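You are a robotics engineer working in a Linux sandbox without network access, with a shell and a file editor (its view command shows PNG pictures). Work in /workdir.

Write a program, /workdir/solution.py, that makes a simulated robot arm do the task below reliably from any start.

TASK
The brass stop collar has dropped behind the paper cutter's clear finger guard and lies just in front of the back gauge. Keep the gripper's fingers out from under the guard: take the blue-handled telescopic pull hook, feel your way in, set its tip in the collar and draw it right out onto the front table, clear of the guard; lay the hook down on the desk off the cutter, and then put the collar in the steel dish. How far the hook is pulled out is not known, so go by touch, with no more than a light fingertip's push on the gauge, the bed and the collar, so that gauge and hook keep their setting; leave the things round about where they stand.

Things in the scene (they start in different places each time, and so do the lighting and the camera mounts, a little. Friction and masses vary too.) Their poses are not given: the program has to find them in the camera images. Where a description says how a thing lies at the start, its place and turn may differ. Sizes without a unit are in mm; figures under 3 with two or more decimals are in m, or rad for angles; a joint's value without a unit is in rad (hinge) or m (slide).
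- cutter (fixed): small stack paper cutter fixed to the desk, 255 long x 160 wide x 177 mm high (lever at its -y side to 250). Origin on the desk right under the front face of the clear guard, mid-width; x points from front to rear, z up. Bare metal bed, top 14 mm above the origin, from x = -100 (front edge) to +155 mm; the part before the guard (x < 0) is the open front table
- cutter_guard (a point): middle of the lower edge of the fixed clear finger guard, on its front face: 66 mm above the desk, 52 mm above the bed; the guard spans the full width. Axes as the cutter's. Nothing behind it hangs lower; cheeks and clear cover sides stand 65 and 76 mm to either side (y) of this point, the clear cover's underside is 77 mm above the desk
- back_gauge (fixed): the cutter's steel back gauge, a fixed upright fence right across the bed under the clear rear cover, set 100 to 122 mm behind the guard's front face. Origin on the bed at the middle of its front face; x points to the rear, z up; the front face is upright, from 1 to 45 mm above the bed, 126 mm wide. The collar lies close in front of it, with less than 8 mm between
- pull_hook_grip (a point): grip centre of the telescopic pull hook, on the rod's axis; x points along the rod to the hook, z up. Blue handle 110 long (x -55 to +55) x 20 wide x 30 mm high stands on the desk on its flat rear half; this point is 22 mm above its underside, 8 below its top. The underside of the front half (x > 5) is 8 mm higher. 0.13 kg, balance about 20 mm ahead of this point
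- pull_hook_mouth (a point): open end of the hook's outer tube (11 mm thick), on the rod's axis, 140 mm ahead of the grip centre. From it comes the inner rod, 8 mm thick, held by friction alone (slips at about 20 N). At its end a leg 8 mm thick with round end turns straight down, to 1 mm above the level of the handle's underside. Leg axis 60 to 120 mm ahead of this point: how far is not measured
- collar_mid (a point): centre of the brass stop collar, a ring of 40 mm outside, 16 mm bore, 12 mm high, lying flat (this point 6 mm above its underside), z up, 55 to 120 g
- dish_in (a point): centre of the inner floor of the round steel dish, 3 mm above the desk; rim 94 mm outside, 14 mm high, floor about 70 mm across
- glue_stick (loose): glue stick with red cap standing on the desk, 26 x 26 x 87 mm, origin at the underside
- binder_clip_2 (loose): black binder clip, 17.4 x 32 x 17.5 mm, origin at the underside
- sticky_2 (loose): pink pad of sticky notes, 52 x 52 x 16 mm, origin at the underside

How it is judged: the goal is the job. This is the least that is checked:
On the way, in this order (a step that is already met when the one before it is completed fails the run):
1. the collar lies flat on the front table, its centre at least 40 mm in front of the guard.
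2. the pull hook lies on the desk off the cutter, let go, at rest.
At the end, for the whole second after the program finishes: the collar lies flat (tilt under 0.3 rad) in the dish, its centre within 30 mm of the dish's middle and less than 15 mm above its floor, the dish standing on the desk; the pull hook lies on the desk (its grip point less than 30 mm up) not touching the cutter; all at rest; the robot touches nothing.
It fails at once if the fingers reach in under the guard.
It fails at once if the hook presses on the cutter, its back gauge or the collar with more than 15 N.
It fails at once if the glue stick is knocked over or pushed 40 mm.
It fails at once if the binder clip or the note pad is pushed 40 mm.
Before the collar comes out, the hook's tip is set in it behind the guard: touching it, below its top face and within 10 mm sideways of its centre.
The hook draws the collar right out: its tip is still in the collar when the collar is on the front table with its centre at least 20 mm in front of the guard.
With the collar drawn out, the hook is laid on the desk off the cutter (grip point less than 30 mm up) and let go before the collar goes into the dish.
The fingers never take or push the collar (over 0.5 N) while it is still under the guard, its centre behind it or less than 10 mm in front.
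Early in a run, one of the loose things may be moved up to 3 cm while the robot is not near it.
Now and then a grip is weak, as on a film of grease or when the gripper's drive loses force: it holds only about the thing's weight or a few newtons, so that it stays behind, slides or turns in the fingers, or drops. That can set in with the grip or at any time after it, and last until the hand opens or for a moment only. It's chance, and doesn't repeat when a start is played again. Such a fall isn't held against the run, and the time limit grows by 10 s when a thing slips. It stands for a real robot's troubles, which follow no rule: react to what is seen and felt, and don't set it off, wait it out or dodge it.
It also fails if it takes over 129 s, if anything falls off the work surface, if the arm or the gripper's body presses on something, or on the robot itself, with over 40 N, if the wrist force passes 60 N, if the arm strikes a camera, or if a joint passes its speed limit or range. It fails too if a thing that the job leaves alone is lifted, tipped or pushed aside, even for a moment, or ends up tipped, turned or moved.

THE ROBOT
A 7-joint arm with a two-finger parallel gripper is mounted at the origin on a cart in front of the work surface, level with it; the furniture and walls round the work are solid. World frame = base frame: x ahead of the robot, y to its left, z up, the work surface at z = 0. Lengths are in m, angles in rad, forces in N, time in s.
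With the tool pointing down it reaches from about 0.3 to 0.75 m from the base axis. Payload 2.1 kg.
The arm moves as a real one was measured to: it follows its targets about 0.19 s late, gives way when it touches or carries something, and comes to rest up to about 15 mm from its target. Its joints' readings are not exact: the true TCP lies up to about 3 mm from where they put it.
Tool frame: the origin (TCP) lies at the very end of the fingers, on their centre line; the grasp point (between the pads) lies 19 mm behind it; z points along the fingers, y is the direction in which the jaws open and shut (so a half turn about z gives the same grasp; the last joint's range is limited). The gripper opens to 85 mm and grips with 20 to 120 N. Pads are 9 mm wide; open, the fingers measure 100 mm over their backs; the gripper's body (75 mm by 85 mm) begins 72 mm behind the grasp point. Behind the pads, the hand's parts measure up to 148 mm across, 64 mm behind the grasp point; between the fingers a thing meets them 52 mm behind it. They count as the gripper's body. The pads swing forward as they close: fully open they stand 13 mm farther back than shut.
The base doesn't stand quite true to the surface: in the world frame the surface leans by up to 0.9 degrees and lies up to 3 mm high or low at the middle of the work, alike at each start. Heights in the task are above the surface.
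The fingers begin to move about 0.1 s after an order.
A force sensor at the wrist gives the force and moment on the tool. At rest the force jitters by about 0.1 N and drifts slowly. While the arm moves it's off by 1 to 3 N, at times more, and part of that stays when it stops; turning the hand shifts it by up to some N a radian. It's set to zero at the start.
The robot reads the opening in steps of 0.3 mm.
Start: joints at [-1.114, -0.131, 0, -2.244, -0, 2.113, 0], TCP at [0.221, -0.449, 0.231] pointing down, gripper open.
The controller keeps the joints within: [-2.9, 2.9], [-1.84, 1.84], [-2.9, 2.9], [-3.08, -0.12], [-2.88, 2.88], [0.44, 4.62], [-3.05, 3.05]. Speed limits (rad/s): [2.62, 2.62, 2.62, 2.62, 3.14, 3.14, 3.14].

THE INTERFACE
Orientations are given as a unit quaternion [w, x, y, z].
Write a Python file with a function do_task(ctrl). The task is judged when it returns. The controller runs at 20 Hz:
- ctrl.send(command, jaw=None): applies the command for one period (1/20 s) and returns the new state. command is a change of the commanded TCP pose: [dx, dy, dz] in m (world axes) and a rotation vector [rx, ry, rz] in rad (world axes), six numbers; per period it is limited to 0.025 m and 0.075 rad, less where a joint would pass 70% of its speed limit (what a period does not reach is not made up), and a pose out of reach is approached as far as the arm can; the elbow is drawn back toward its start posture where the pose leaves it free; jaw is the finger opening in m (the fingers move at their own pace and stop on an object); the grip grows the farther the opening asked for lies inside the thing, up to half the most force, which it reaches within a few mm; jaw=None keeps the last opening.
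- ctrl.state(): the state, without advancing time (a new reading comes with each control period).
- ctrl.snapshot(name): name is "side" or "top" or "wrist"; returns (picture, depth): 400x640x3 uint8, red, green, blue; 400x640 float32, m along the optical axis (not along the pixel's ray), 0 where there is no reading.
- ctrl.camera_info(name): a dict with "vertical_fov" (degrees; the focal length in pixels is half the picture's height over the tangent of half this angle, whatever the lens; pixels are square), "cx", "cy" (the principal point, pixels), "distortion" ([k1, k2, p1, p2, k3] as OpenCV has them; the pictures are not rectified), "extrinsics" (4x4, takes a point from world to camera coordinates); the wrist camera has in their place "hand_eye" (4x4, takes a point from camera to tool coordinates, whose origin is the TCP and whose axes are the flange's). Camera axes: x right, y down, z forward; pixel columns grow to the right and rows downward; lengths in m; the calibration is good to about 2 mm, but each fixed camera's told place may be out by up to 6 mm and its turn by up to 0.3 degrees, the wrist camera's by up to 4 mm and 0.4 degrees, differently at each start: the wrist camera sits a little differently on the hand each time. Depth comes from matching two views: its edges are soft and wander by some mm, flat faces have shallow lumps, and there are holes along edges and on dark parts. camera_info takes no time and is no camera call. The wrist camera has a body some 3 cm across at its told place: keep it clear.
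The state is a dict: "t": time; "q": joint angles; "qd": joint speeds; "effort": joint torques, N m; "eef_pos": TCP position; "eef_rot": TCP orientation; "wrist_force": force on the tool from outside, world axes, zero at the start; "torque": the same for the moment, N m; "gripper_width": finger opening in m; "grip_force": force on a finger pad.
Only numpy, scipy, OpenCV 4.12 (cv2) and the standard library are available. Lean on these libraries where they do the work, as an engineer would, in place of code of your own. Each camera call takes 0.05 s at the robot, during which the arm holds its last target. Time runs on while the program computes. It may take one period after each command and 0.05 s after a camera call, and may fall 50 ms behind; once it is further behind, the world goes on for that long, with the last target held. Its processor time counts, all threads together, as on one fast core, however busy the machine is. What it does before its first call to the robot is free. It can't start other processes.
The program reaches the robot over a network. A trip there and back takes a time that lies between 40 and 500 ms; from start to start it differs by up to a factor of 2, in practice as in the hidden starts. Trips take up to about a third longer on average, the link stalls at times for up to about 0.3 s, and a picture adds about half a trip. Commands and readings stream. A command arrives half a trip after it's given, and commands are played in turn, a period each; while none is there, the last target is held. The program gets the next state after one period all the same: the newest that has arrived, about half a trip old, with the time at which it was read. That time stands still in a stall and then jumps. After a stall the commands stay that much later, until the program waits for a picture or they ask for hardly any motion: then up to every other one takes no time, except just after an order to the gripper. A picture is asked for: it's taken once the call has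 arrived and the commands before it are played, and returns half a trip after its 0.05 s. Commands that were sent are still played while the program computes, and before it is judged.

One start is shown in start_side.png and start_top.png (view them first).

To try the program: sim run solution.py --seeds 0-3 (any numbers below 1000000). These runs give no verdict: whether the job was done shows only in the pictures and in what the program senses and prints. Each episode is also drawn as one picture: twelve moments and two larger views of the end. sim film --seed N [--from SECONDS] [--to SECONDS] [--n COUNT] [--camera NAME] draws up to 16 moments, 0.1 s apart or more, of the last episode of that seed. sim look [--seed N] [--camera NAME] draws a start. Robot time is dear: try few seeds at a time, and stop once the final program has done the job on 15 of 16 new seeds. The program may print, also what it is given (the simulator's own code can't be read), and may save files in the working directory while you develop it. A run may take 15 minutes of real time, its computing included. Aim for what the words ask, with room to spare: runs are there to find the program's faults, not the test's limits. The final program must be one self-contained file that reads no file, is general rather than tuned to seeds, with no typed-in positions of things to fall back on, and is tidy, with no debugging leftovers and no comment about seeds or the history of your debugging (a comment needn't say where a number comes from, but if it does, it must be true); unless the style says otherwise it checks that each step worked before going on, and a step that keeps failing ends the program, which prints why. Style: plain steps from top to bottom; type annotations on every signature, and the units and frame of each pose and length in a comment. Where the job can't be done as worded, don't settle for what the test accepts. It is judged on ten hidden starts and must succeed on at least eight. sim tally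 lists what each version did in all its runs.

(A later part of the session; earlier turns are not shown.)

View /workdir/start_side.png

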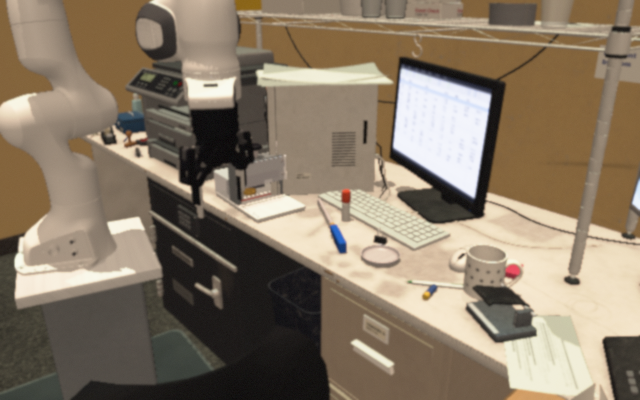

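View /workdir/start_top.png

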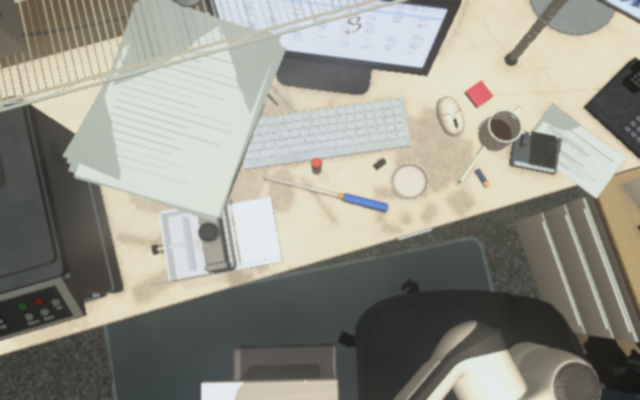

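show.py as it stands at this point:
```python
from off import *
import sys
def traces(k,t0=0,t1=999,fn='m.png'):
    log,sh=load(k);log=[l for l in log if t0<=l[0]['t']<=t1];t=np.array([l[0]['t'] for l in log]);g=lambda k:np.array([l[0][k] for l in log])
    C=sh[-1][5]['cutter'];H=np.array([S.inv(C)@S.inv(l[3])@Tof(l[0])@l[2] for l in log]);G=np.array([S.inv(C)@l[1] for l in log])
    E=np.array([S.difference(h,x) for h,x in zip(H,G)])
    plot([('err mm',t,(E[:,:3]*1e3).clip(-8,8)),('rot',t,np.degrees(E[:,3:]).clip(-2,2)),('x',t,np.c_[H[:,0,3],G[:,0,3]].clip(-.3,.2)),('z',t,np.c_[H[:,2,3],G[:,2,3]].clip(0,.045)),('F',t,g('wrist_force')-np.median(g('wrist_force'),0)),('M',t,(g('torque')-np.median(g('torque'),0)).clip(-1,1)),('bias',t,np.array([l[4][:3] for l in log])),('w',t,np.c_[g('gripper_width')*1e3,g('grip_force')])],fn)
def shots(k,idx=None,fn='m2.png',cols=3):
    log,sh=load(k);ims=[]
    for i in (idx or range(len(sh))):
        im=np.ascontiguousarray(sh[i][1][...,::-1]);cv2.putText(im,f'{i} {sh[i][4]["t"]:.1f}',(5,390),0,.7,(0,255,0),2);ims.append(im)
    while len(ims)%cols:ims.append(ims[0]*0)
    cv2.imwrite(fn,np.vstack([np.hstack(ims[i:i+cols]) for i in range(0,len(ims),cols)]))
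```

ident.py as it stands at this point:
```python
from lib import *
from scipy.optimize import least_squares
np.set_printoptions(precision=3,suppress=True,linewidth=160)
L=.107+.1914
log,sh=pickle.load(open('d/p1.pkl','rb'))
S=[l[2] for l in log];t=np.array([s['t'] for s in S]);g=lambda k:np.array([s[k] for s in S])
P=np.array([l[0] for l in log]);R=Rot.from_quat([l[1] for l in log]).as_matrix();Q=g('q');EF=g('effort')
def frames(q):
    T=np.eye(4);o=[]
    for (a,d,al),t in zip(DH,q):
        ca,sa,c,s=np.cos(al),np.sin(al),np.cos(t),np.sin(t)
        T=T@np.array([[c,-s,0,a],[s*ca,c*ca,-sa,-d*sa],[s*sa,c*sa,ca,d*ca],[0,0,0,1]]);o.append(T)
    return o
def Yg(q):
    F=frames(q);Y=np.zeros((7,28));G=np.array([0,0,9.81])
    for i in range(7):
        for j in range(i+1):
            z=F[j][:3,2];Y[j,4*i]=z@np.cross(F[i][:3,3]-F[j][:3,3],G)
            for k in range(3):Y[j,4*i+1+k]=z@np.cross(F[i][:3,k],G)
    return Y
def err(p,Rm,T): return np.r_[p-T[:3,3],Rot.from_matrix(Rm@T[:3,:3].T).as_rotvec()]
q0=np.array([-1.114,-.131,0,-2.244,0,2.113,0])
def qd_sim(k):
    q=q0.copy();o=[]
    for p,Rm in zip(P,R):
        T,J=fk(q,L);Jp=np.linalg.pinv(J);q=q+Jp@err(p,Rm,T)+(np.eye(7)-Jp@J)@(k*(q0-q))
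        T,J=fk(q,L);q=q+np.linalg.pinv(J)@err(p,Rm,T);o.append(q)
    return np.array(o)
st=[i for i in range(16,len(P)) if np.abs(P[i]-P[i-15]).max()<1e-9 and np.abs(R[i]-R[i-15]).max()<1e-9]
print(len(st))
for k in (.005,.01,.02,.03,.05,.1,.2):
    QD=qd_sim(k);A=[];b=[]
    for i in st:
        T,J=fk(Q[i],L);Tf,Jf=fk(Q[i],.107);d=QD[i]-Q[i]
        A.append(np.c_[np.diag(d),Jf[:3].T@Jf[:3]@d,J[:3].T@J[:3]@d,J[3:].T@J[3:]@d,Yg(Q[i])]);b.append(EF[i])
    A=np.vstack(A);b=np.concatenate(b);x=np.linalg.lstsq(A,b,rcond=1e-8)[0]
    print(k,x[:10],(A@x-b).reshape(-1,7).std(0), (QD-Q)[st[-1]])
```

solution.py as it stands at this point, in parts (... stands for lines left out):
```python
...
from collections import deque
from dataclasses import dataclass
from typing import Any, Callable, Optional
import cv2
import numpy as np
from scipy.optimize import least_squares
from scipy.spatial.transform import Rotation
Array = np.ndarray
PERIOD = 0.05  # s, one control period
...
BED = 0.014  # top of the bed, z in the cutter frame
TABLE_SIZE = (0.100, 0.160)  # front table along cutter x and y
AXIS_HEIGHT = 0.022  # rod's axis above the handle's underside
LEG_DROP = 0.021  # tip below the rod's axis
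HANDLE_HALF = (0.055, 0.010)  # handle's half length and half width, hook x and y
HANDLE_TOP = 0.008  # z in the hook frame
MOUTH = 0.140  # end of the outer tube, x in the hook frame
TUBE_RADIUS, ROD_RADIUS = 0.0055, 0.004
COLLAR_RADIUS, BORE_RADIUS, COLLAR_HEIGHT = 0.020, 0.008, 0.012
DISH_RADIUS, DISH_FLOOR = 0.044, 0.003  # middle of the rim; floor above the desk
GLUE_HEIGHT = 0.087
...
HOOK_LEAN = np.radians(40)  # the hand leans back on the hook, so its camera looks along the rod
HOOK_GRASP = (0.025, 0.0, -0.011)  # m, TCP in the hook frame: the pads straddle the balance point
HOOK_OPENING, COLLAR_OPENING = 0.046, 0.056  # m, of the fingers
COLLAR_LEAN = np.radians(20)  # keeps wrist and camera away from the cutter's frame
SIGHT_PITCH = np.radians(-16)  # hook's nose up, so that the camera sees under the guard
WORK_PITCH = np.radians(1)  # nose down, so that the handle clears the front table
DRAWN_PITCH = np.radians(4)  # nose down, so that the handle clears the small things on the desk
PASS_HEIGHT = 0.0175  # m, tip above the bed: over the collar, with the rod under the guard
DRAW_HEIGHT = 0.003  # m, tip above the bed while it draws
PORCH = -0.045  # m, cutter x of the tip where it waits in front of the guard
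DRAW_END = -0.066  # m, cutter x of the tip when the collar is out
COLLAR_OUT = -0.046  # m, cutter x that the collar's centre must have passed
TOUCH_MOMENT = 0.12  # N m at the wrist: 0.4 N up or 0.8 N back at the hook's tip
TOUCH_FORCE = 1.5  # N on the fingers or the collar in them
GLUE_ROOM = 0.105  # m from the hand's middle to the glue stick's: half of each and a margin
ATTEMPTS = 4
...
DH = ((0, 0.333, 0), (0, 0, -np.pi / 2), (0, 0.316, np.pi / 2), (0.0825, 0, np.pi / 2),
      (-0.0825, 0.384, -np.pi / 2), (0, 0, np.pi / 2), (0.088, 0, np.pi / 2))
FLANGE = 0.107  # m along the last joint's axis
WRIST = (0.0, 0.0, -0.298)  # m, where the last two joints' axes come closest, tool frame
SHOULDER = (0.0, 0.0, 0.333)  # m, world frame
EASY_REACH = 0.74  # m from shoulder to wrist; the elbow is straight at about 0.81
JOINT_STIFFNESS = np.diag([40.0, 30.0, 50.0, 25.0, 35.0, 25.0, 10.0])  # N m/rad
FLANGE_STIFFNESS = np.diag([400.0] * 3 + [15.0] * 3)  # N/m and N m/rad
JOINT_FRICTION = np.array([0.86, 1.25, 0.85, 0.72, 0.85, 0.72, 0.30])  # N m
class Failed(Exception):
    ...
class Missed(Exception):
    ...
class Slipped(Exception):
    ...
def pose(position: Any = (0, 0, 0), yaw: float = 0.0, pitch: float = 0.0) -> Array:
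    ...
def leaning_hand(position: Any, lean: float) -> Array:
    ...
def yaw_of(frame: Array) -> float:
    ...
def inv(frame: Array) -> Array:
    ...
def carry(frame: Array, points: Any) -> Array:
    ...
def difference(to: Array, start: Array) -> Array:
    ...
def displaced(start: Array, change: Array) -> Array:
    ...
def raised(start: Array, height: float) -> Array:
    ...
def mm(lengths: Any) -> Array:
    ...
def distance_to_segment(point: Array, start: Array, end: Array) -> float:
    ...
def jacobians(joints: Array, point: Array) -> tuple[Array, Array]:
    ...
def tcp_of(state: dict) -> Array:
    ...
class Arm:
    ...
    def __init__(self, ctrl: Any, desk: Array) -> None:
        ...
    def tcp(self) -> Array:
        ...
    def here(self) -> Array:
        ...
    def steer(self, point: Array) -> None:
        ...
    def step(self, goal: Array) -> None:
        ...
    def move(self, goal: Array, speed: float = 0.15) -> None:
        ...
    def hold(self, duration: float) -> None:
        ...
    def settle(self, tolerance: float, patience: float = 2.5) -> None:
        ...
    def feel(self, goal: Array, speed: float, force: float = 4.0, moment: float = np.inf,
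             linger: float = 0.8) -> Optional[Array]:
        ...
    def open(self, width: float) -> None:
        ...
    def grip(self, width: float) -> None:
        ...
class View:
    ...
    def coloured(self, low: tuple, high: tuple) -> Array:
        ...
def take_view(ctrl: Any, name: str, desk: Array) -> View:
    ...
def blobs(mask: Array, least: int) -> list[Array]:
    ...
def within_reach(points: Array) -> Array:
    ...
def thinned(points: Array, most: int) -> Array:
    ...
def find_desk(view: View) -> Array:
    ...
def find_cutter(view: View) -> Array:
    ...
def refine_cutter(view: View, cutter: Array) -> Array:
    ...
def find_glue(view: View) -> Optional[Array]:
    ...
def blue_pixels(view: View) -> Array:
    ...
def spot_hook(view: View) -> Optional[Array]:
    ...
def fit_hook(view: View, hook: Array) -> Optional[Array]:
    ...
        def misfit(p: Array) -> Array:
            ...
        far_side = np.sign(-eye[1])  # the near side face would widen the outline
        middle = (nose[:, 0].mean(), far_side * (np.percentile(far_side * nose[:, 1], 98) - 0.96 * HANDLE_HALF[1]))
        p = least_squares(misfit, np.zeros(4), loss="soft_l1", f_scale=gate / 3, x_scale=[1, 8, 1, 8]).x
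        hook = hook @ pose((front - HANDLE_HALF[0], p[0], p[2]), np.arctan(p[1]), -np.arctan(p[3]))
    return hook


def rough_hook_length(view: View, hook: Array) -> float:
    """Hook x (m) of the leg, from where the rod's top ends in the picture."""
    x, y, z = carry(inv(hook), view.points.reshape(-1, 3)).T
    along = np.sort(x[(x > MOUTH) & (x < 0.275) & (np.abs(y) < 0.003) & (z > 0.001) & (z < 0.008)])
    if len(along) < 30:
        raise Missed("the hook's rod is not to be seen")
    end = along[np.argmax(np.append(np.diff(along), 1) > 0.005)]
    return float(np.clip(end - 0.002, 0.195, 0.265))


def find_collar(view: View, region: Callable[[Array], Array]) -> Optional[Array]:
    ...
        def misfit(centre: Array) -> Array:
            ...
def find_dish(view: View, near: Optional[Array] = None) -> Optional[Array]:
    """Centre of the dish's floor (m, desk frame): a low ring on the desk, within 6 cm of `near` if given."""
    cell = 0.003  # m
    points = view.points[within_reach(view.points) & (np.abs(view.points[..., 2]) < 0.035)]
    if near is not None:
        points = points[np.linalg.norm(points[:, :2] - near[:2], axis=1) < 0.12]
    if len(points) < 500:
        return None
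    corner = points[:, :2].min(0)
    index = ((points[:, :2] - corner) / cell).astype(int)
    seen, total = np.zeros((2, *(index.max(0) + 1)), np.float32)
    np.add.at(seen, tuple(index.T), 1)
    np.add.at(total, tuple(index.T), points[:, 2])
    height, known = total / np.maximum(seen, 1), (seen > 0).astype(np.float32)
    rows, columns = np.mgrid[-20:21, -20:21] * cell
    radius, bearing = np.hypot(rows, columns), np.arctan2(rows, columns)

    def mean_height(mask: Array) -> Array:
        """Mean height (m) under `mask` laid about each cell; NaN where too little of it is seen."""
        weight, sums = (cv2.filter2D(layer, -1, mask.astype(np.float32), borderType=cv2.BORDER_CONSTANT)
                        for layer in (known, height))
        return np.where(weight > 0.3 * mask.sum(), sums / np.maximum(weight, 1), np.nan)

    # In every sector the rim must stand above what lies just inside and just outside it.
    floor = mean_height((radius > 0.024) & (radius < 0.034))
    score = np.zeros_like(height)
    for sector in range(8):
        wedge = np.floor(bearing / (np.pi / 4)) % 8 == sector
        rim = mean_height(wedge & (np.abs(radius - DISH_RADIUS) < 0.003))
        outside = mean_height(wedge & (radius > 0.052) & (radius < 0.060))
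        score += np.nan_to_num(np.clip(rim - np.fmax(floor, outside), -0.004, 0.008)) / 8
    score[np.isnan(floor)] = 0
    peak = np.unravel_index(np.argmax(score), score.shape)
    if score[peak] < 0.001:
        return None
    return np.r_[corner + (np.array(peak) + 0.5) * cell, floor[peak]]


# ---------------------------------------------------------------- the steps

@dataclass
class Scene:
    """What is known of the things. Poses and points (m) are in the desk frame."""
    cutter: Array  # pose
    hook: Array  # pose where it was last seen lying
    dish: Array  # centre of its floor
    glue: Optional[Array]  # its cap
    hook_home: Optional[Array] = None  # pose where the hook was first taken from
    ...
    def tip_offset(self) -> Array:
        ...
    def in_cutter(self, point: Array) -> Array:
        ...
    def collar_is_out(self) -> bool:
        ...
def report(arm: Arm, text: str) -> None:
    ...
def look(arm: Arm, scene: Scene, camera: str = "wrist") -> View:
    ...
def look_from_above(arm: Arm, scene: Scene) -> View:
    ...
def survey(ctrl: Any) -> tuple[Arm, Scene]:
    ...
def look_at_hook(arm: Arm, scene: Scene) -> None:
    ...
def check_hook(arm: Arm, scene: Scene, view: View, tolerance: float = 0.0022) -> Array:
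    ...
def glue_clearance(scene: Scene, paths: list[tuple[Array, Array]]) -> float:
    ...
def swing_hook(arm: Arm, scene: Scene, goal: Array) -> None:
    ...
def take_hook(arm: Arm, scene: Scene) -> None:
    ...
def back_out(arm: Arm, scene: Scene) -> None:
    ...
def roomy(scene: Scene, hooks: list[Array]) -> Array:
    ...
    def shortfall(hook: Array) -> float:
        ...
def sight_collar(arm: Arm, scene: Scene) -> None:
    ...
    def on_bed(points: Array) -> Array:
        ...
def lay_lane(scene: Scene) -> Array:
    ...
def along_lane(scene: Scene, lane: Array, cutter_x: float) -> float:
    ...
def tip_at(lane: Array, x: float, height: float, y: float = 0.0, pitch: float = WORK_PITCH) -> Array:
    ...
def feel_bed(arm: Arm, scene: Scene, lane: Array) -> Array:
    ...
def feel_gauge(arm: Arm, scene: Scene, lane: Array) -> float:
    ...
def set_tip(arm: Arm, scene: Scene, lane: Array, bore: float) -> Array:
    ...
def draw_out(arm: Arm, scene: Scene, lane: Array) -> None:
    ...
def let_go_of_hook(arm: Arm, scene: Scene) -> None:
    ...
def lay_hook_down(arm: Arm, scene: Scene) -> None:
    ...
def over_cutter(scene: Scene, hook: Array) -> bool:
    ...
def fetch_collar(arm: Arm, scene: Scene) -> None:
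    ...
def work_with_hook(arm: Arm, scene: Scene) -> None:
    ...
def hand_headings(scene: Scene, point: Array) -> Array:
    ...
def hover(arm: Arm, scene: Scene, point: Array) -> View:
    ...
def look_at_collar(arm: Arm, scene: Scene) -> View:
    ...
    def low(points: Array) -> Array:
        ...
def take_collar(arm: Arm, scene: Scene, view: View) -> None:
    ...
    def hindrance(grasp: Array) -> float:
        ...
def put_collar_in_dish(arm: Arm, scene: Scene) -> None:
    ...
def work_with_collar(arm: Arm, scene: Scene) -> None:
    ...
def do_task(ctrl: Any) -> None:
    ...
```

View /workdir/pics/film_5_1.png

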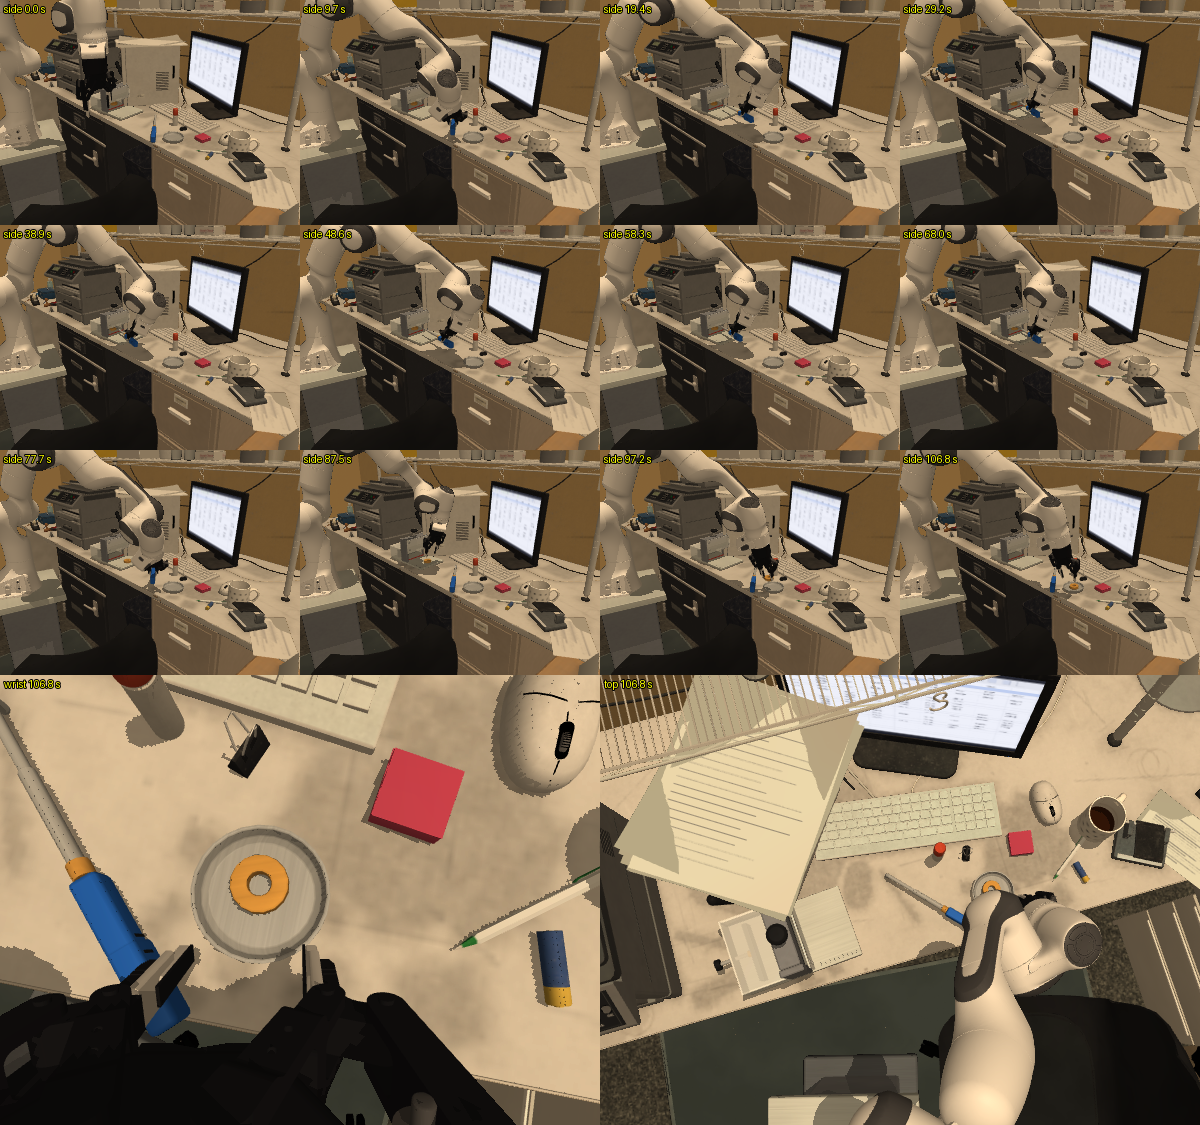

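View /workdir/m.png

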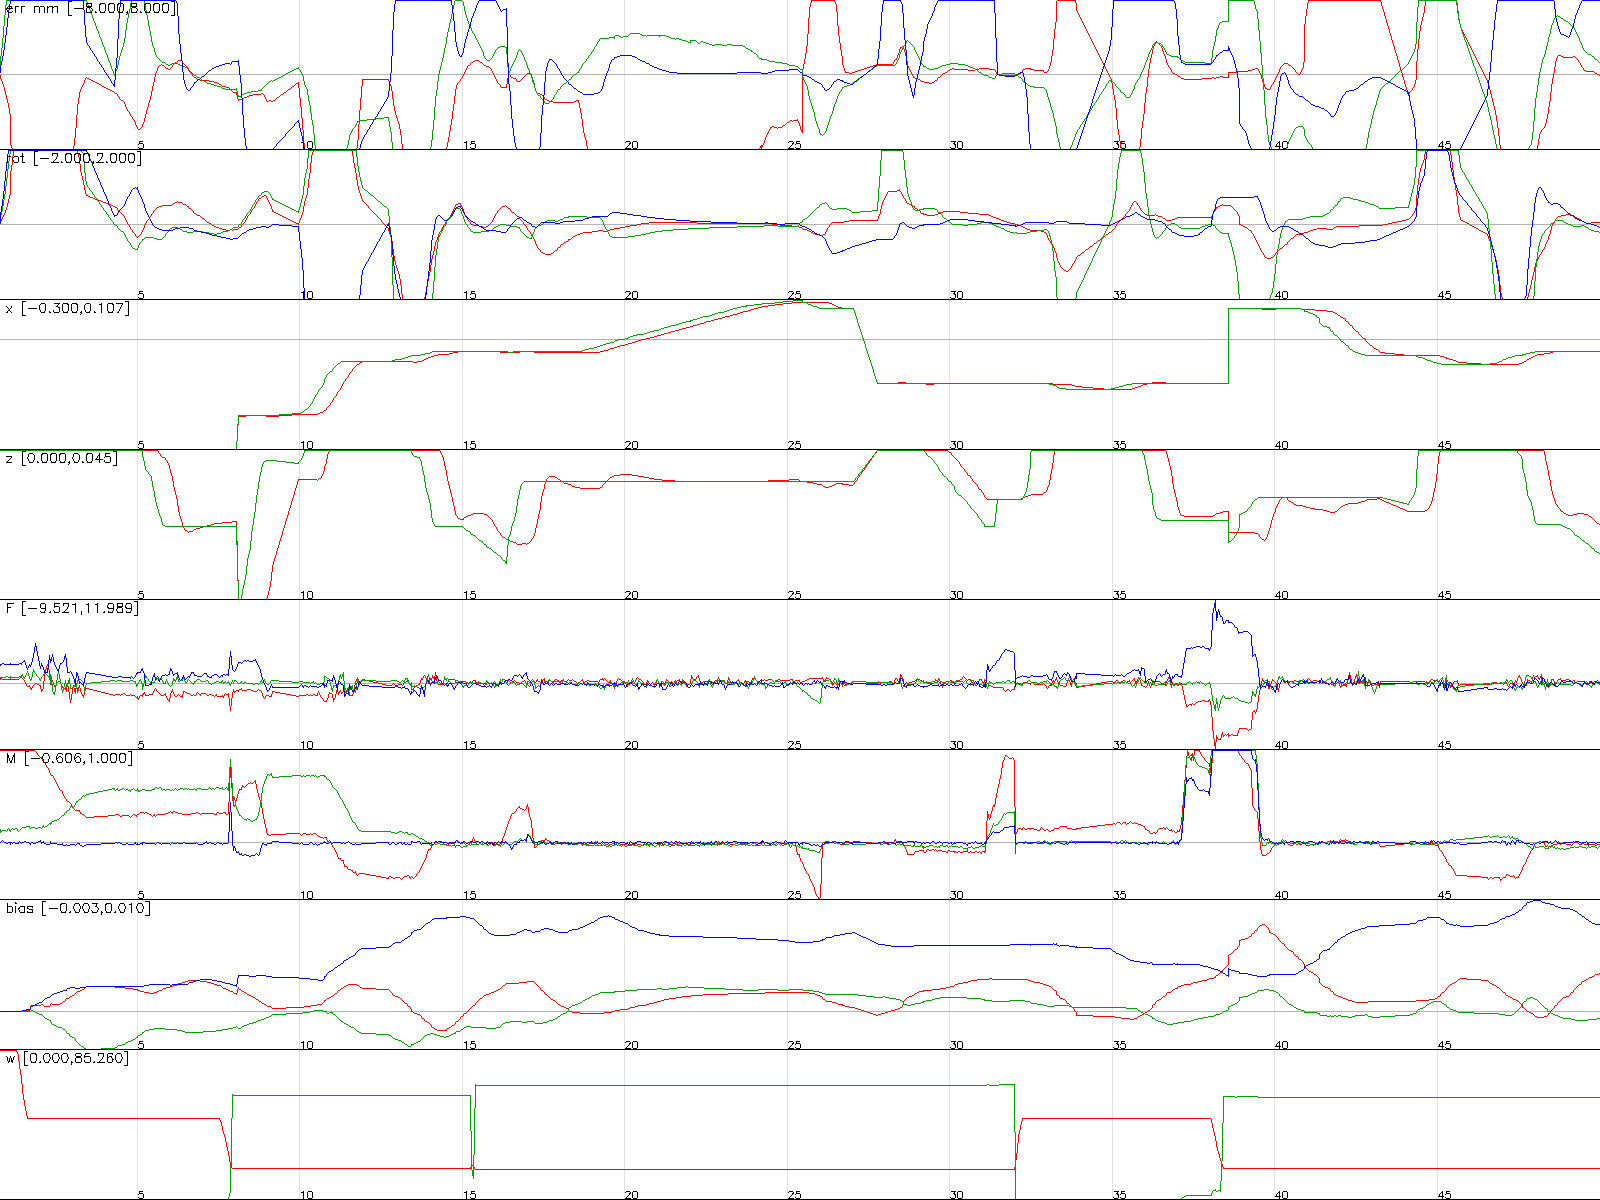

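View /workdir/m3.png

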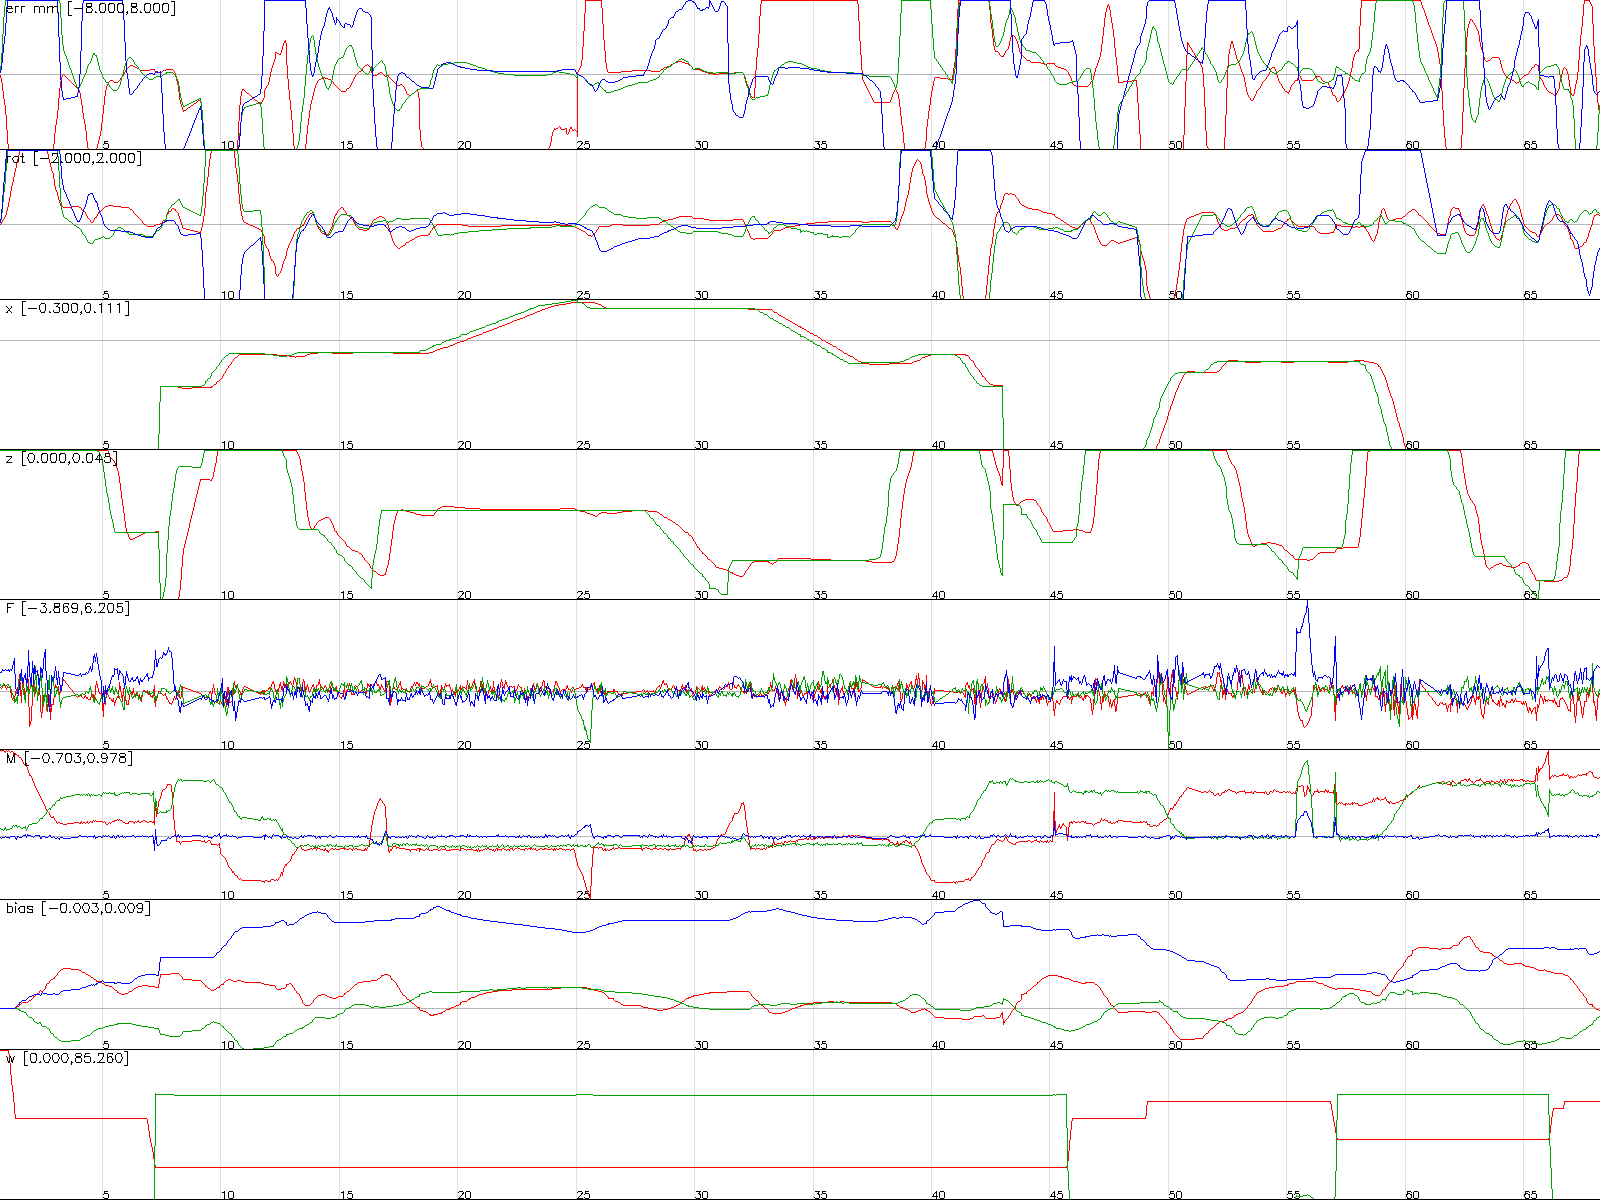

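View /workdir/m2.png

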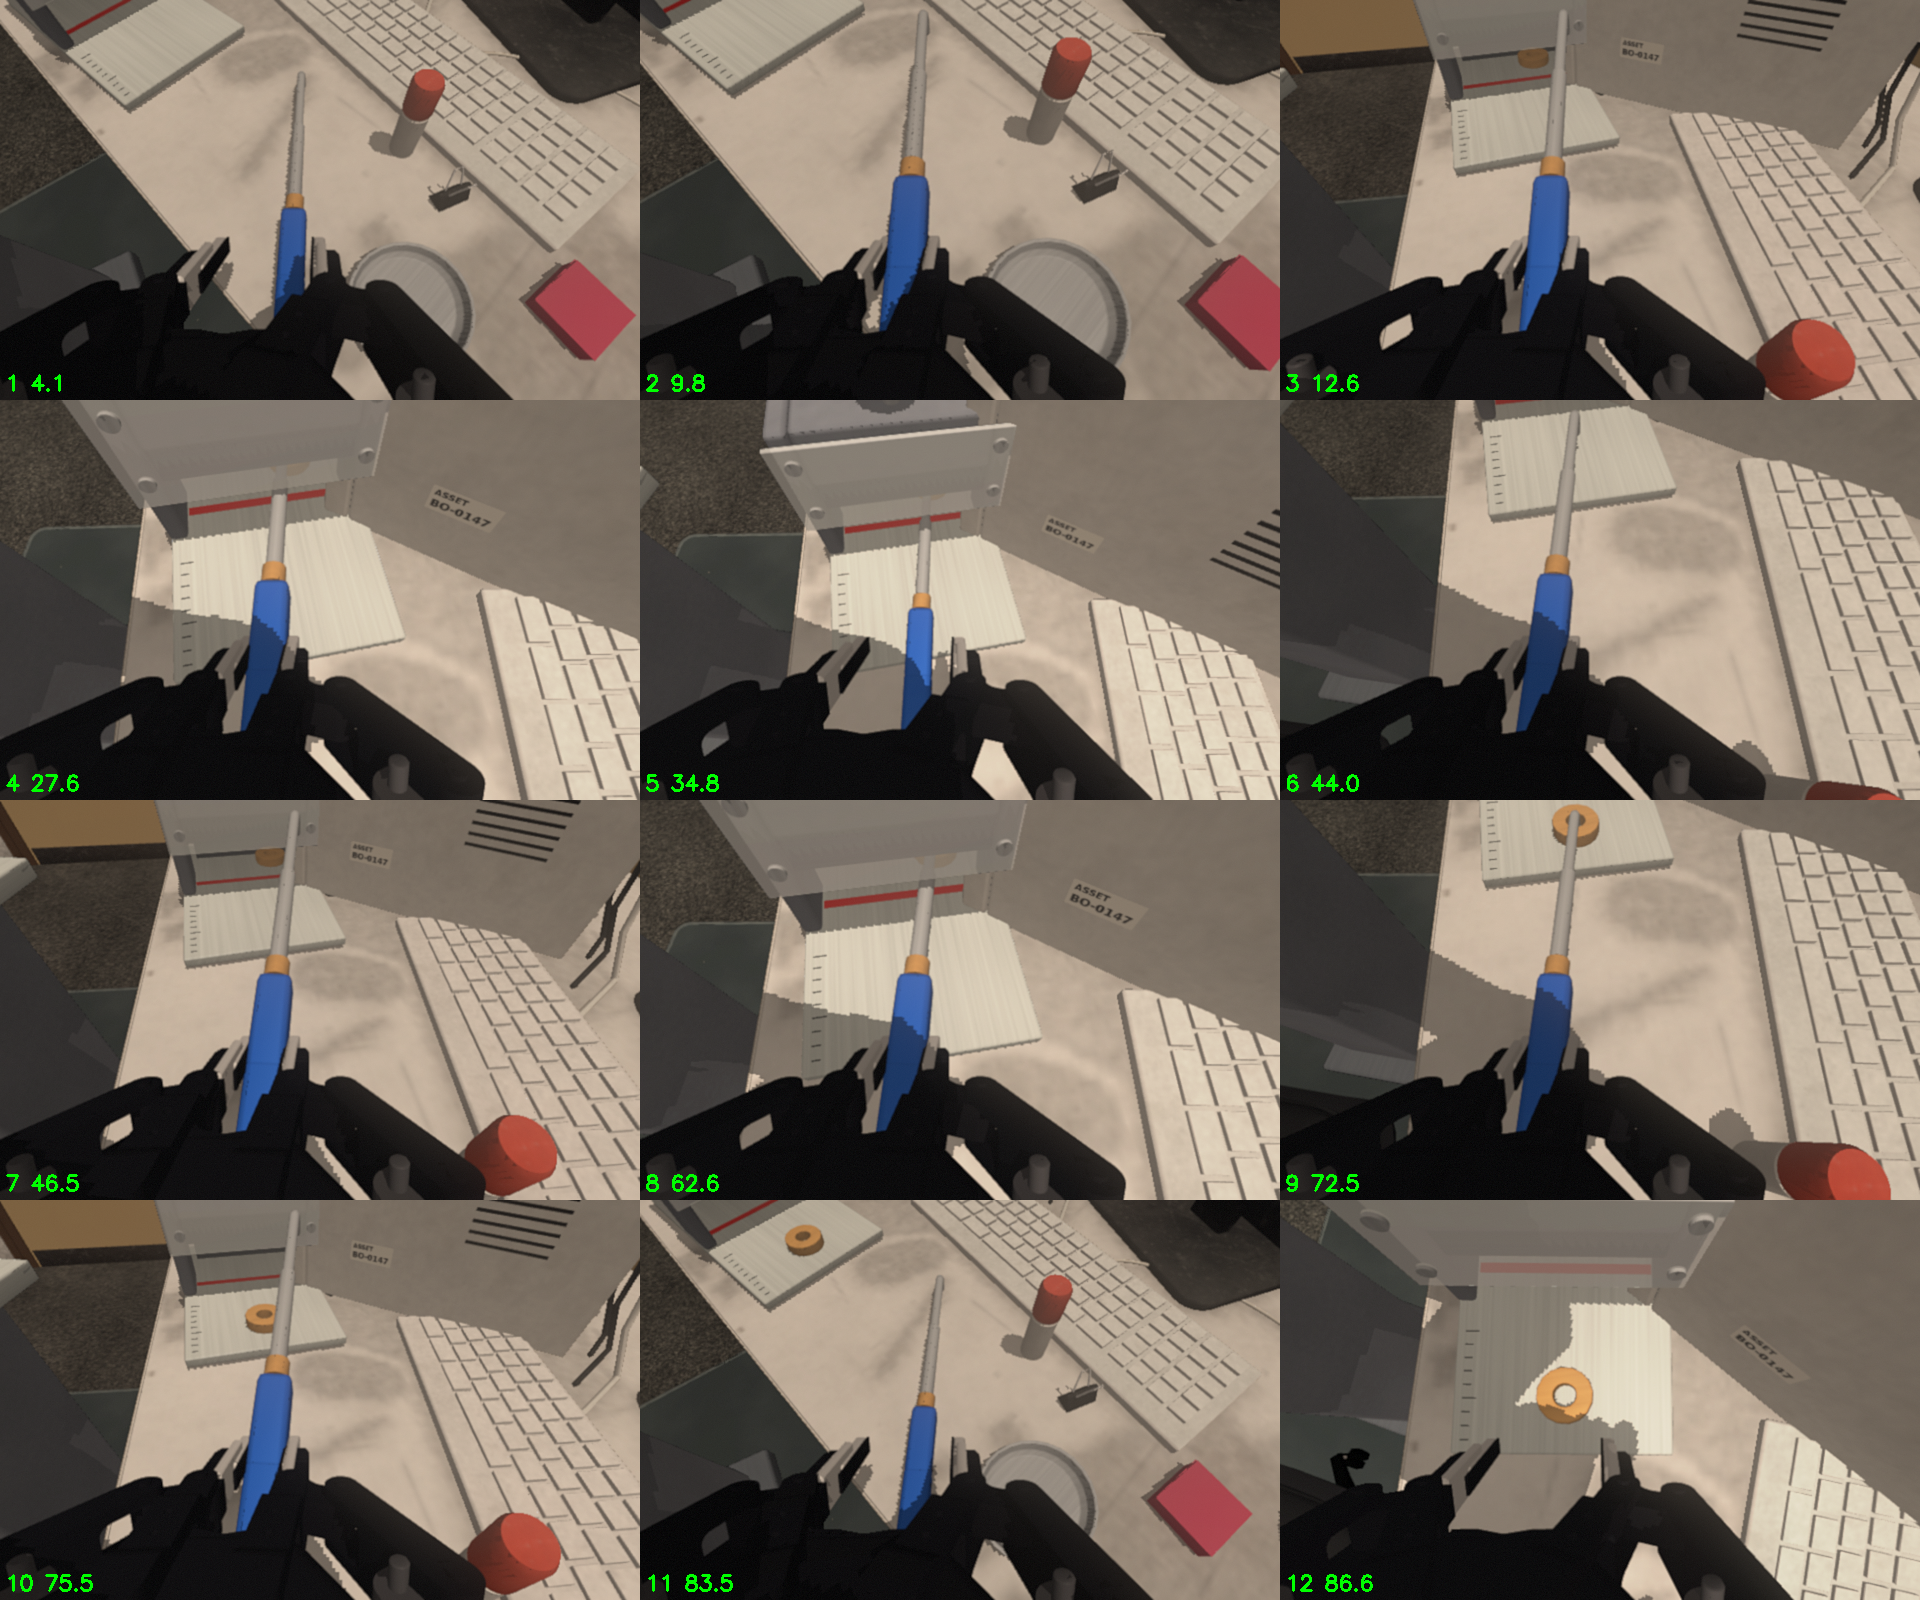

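```bash
cd /workdir; cat > stats.py <<'E'
from show import *
exec(open('ident.py').read().split("def frames")[1].split("def err")[0].join(["def frames",""]))
def fric(k):
    log,sh=load(k);St=[l[0] for l in log];qd=np.array([s['qd'] for s in St]);out=[]
    Y=np.array([Yg(s['q']) for s in St]);E=np.array([s['effort'] for s in St]);free=np.array([s['grip_force']>30 and s['gripper_width']<.025 for s in St])
    for j in range(7):
        m=(np.abs(qd[:,j])>.008)&(np.abs(qd[:,j])<.15);A=np.c_[np.sign(qd[m,j]),qd[m,j],Y[m,j],free[m],np.ones(m.sum())];w=np.ones(m.sum())
        for it in range(8):
            x=np.linalg.lstsq(A*w[:,None],E[m,j]*w,rcond=1e-5)[0];w=1/np.sqrt(np.maximum(np.abs(A@x-E[m,j]),.05))
        out.append(x[0])
    return np.array(out)
def lerr(k):
    log,sh=load(k);desk=log[0][3];C=sh[-1][5]['cutter']
    for i,s in enumerate(sh):
        if s[0]!='wrist':continue
        v=view(s,desk);P=S.carry(S.inv(C),v.points);x,y,z=np.moveaxis(P,-1,0)
        reg=lambda p:(x>-.11)&(x<.14)&(np.abs(y)<.08)&(z>.01)&(z<.034)
        c=S.find_collar(v,reg)
        if c is None: continue
        r=np.linalg.norm(v.points-c,axis=-1);m=(r<.02)&(np.abs(v.points[...,2]-c[2])<.007)&(v.hsv[...,1]>80);o=(r>.03)&(r<.08)
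        print('  ',i,round(s[4]['t']),S.mm(S.carry(S.inv(C),c)),'hsv',np.percentile(v.hsv[m],[10,50,90],axis=0).T.ravel(),'bg S',np.percentile(v.hsv[o][:,1],[50,95]))
    T=np.array([S.carry(S.inv(C),(S.inv(desk)@Tof(l[0])@l[2])[:3,3]) for l in log]);h=np.array([l[2][:3,3]@l[2][:3,3]>.15**2 for l in log])&(T[:,2]<.024)&(np.abs(T[:,1])<.06)&(T[:,0]>-.09)
    i=np.argmin(np.where(h,T[:,0],1));print('  L',sh[-1][5]['hook_length'],'tip min',S.mm(T[i]),'yaw',np.degrees(S.yaw_of(C)))
E
python3 -c "
from stats import *
for k in range(3): print(k,fric(k)); lerr(k)"
```

```text
0 [0.9259 1.2411 0.7996 0.7776 0.7954 0.7301 0.3136]
   1 5 [94.6 25.6 27. ] hsv [ 17.   18.   19.  131.9 149.5 154.   78.   82.   84.1] bg S [ 26. 182.]
   3 20 [93.5 25.2 21.3] hsv [ 18.   18.   19.  134.2 145.  148.  108.  113.  115. ] bg S [ 24.  146.9]
   6 57 [-58.2  24.8  22. ] hsv [ 18.  18.  19. 138. 146. 152.  94.  96. 140.] bg S [27. 31.]
   7 61 [-60.3  27.8  21.1] hsv [ 18.  18.  18. 142. 146. 147. 109. 204. 220.] bg S [24. 31.]
   8 63 [-60.1  28.1  20.6] hsv [ 18.  18.  18. 142. 146. 147. 109. 209. 220.] bg S [24. 31.]
   9 74 [-57.3  26.5  25.4] hsv [ 18.  18.  18. 145. 148. 151.  83. 173. 178.] bg S [27. 32.]
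   10 78 [-57.   24.8  23.7] hsv [ 18.  19.  19. 143. 145. 149. 188. 222. 227.] bg S [25. 31.]
   11 90 [-60.4  24.4  23. ] hsv [ 18.  18.  19. 143. 146. 149. 181. 220. 226.] bg S [25. 31.]
   12 102 [-59.4  22.4  23. ] hsv [ 18.  18.  19. 143. 146. 149. 184. 220. 225.] bg S [25. 31.]
   13 113 [-60.8  22.2  23. ] hsv [ 18.  18.  19. 143. 146. 149. 178. 219. 225.] bg S [25. 31.]
  L 0.2506386780983583 tip min [-68.1  24.8  16.5] yaw 98.29206441540815
1 [0.959  1.3904 0.6555 0.795  0.7927 0.7343 0.3176]
   3 12 [88.8 12.5 17.7] hsv [ 16.  17.  17. 148. 153. 157.  98. 113. 119.] bg S [ 24. 167.]
   5 38 [-56.3  10.8  25.1] hsv [ 17.  17.  17. 158. 158. 158.  92.  92.  92.] bg S [25. 38.]
   6 41 [-55.2  13.3  19.1] hsv [ 17.  17.  18. 147. 153. 156. 104. 118. 233.] bg S [24. 38.]
   7 49 [-53.5  13.1  18.6] hsv [ 16.  17.  18. 145. 155. 160.  78. 106. 216.] bg S [25. 38.]
   8 51 [-59.1  15.7  16.4] hsv [ 17.  17.  21. 136. 151. 154. 132. 144. 241.] bg S [23. 37.]
  L 0.2560639007240973 tip min [-65.6  10.7  10.9] yaw 98.58339391326504
2 [0.9314 1.3411 0.7864 0.7254 0.7968 0.737  0.316 ]
   3 13 [ 84.  -23.5  17.7] hsv [ 14.  15.  15. 125. 131. 135.  97. 104. 108.] bg S [ 40.   148.85]
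   7 46 [ 85.1 -33.1  17.8] hsv [ 14.  15.  15. 125. 130. 133. 103. 107. 111.] bg S [ 40. 138.]
   9 73 [-58.8  -1.2  17.4] hsv [ 15.   15.   15.  110.4 140.  142.  114.  194.  199. ] bg S [41. 52.]
   10 76 [-58.9  -0.8  18.8] hsv [ 15.  15.  15. 128. 145. 147. 121. 187. 194.] bg S [41. 51.]
   11 84 [-54.7  -1.2  18.7] hsv [ 15.  15.  15. 129. 147. 151. 101. 178. 184.] bg S [41. 52.]
   12 87 [-61.9   1.1  17.2] hsv [ 15.  16.  16. 141. 146. 151. 137. 223. 229.] bg S [38. 49.]
  L 0.20747349030287437 tip min [-67.4  -0.5  11.5] yaw 108.76959464880312
```

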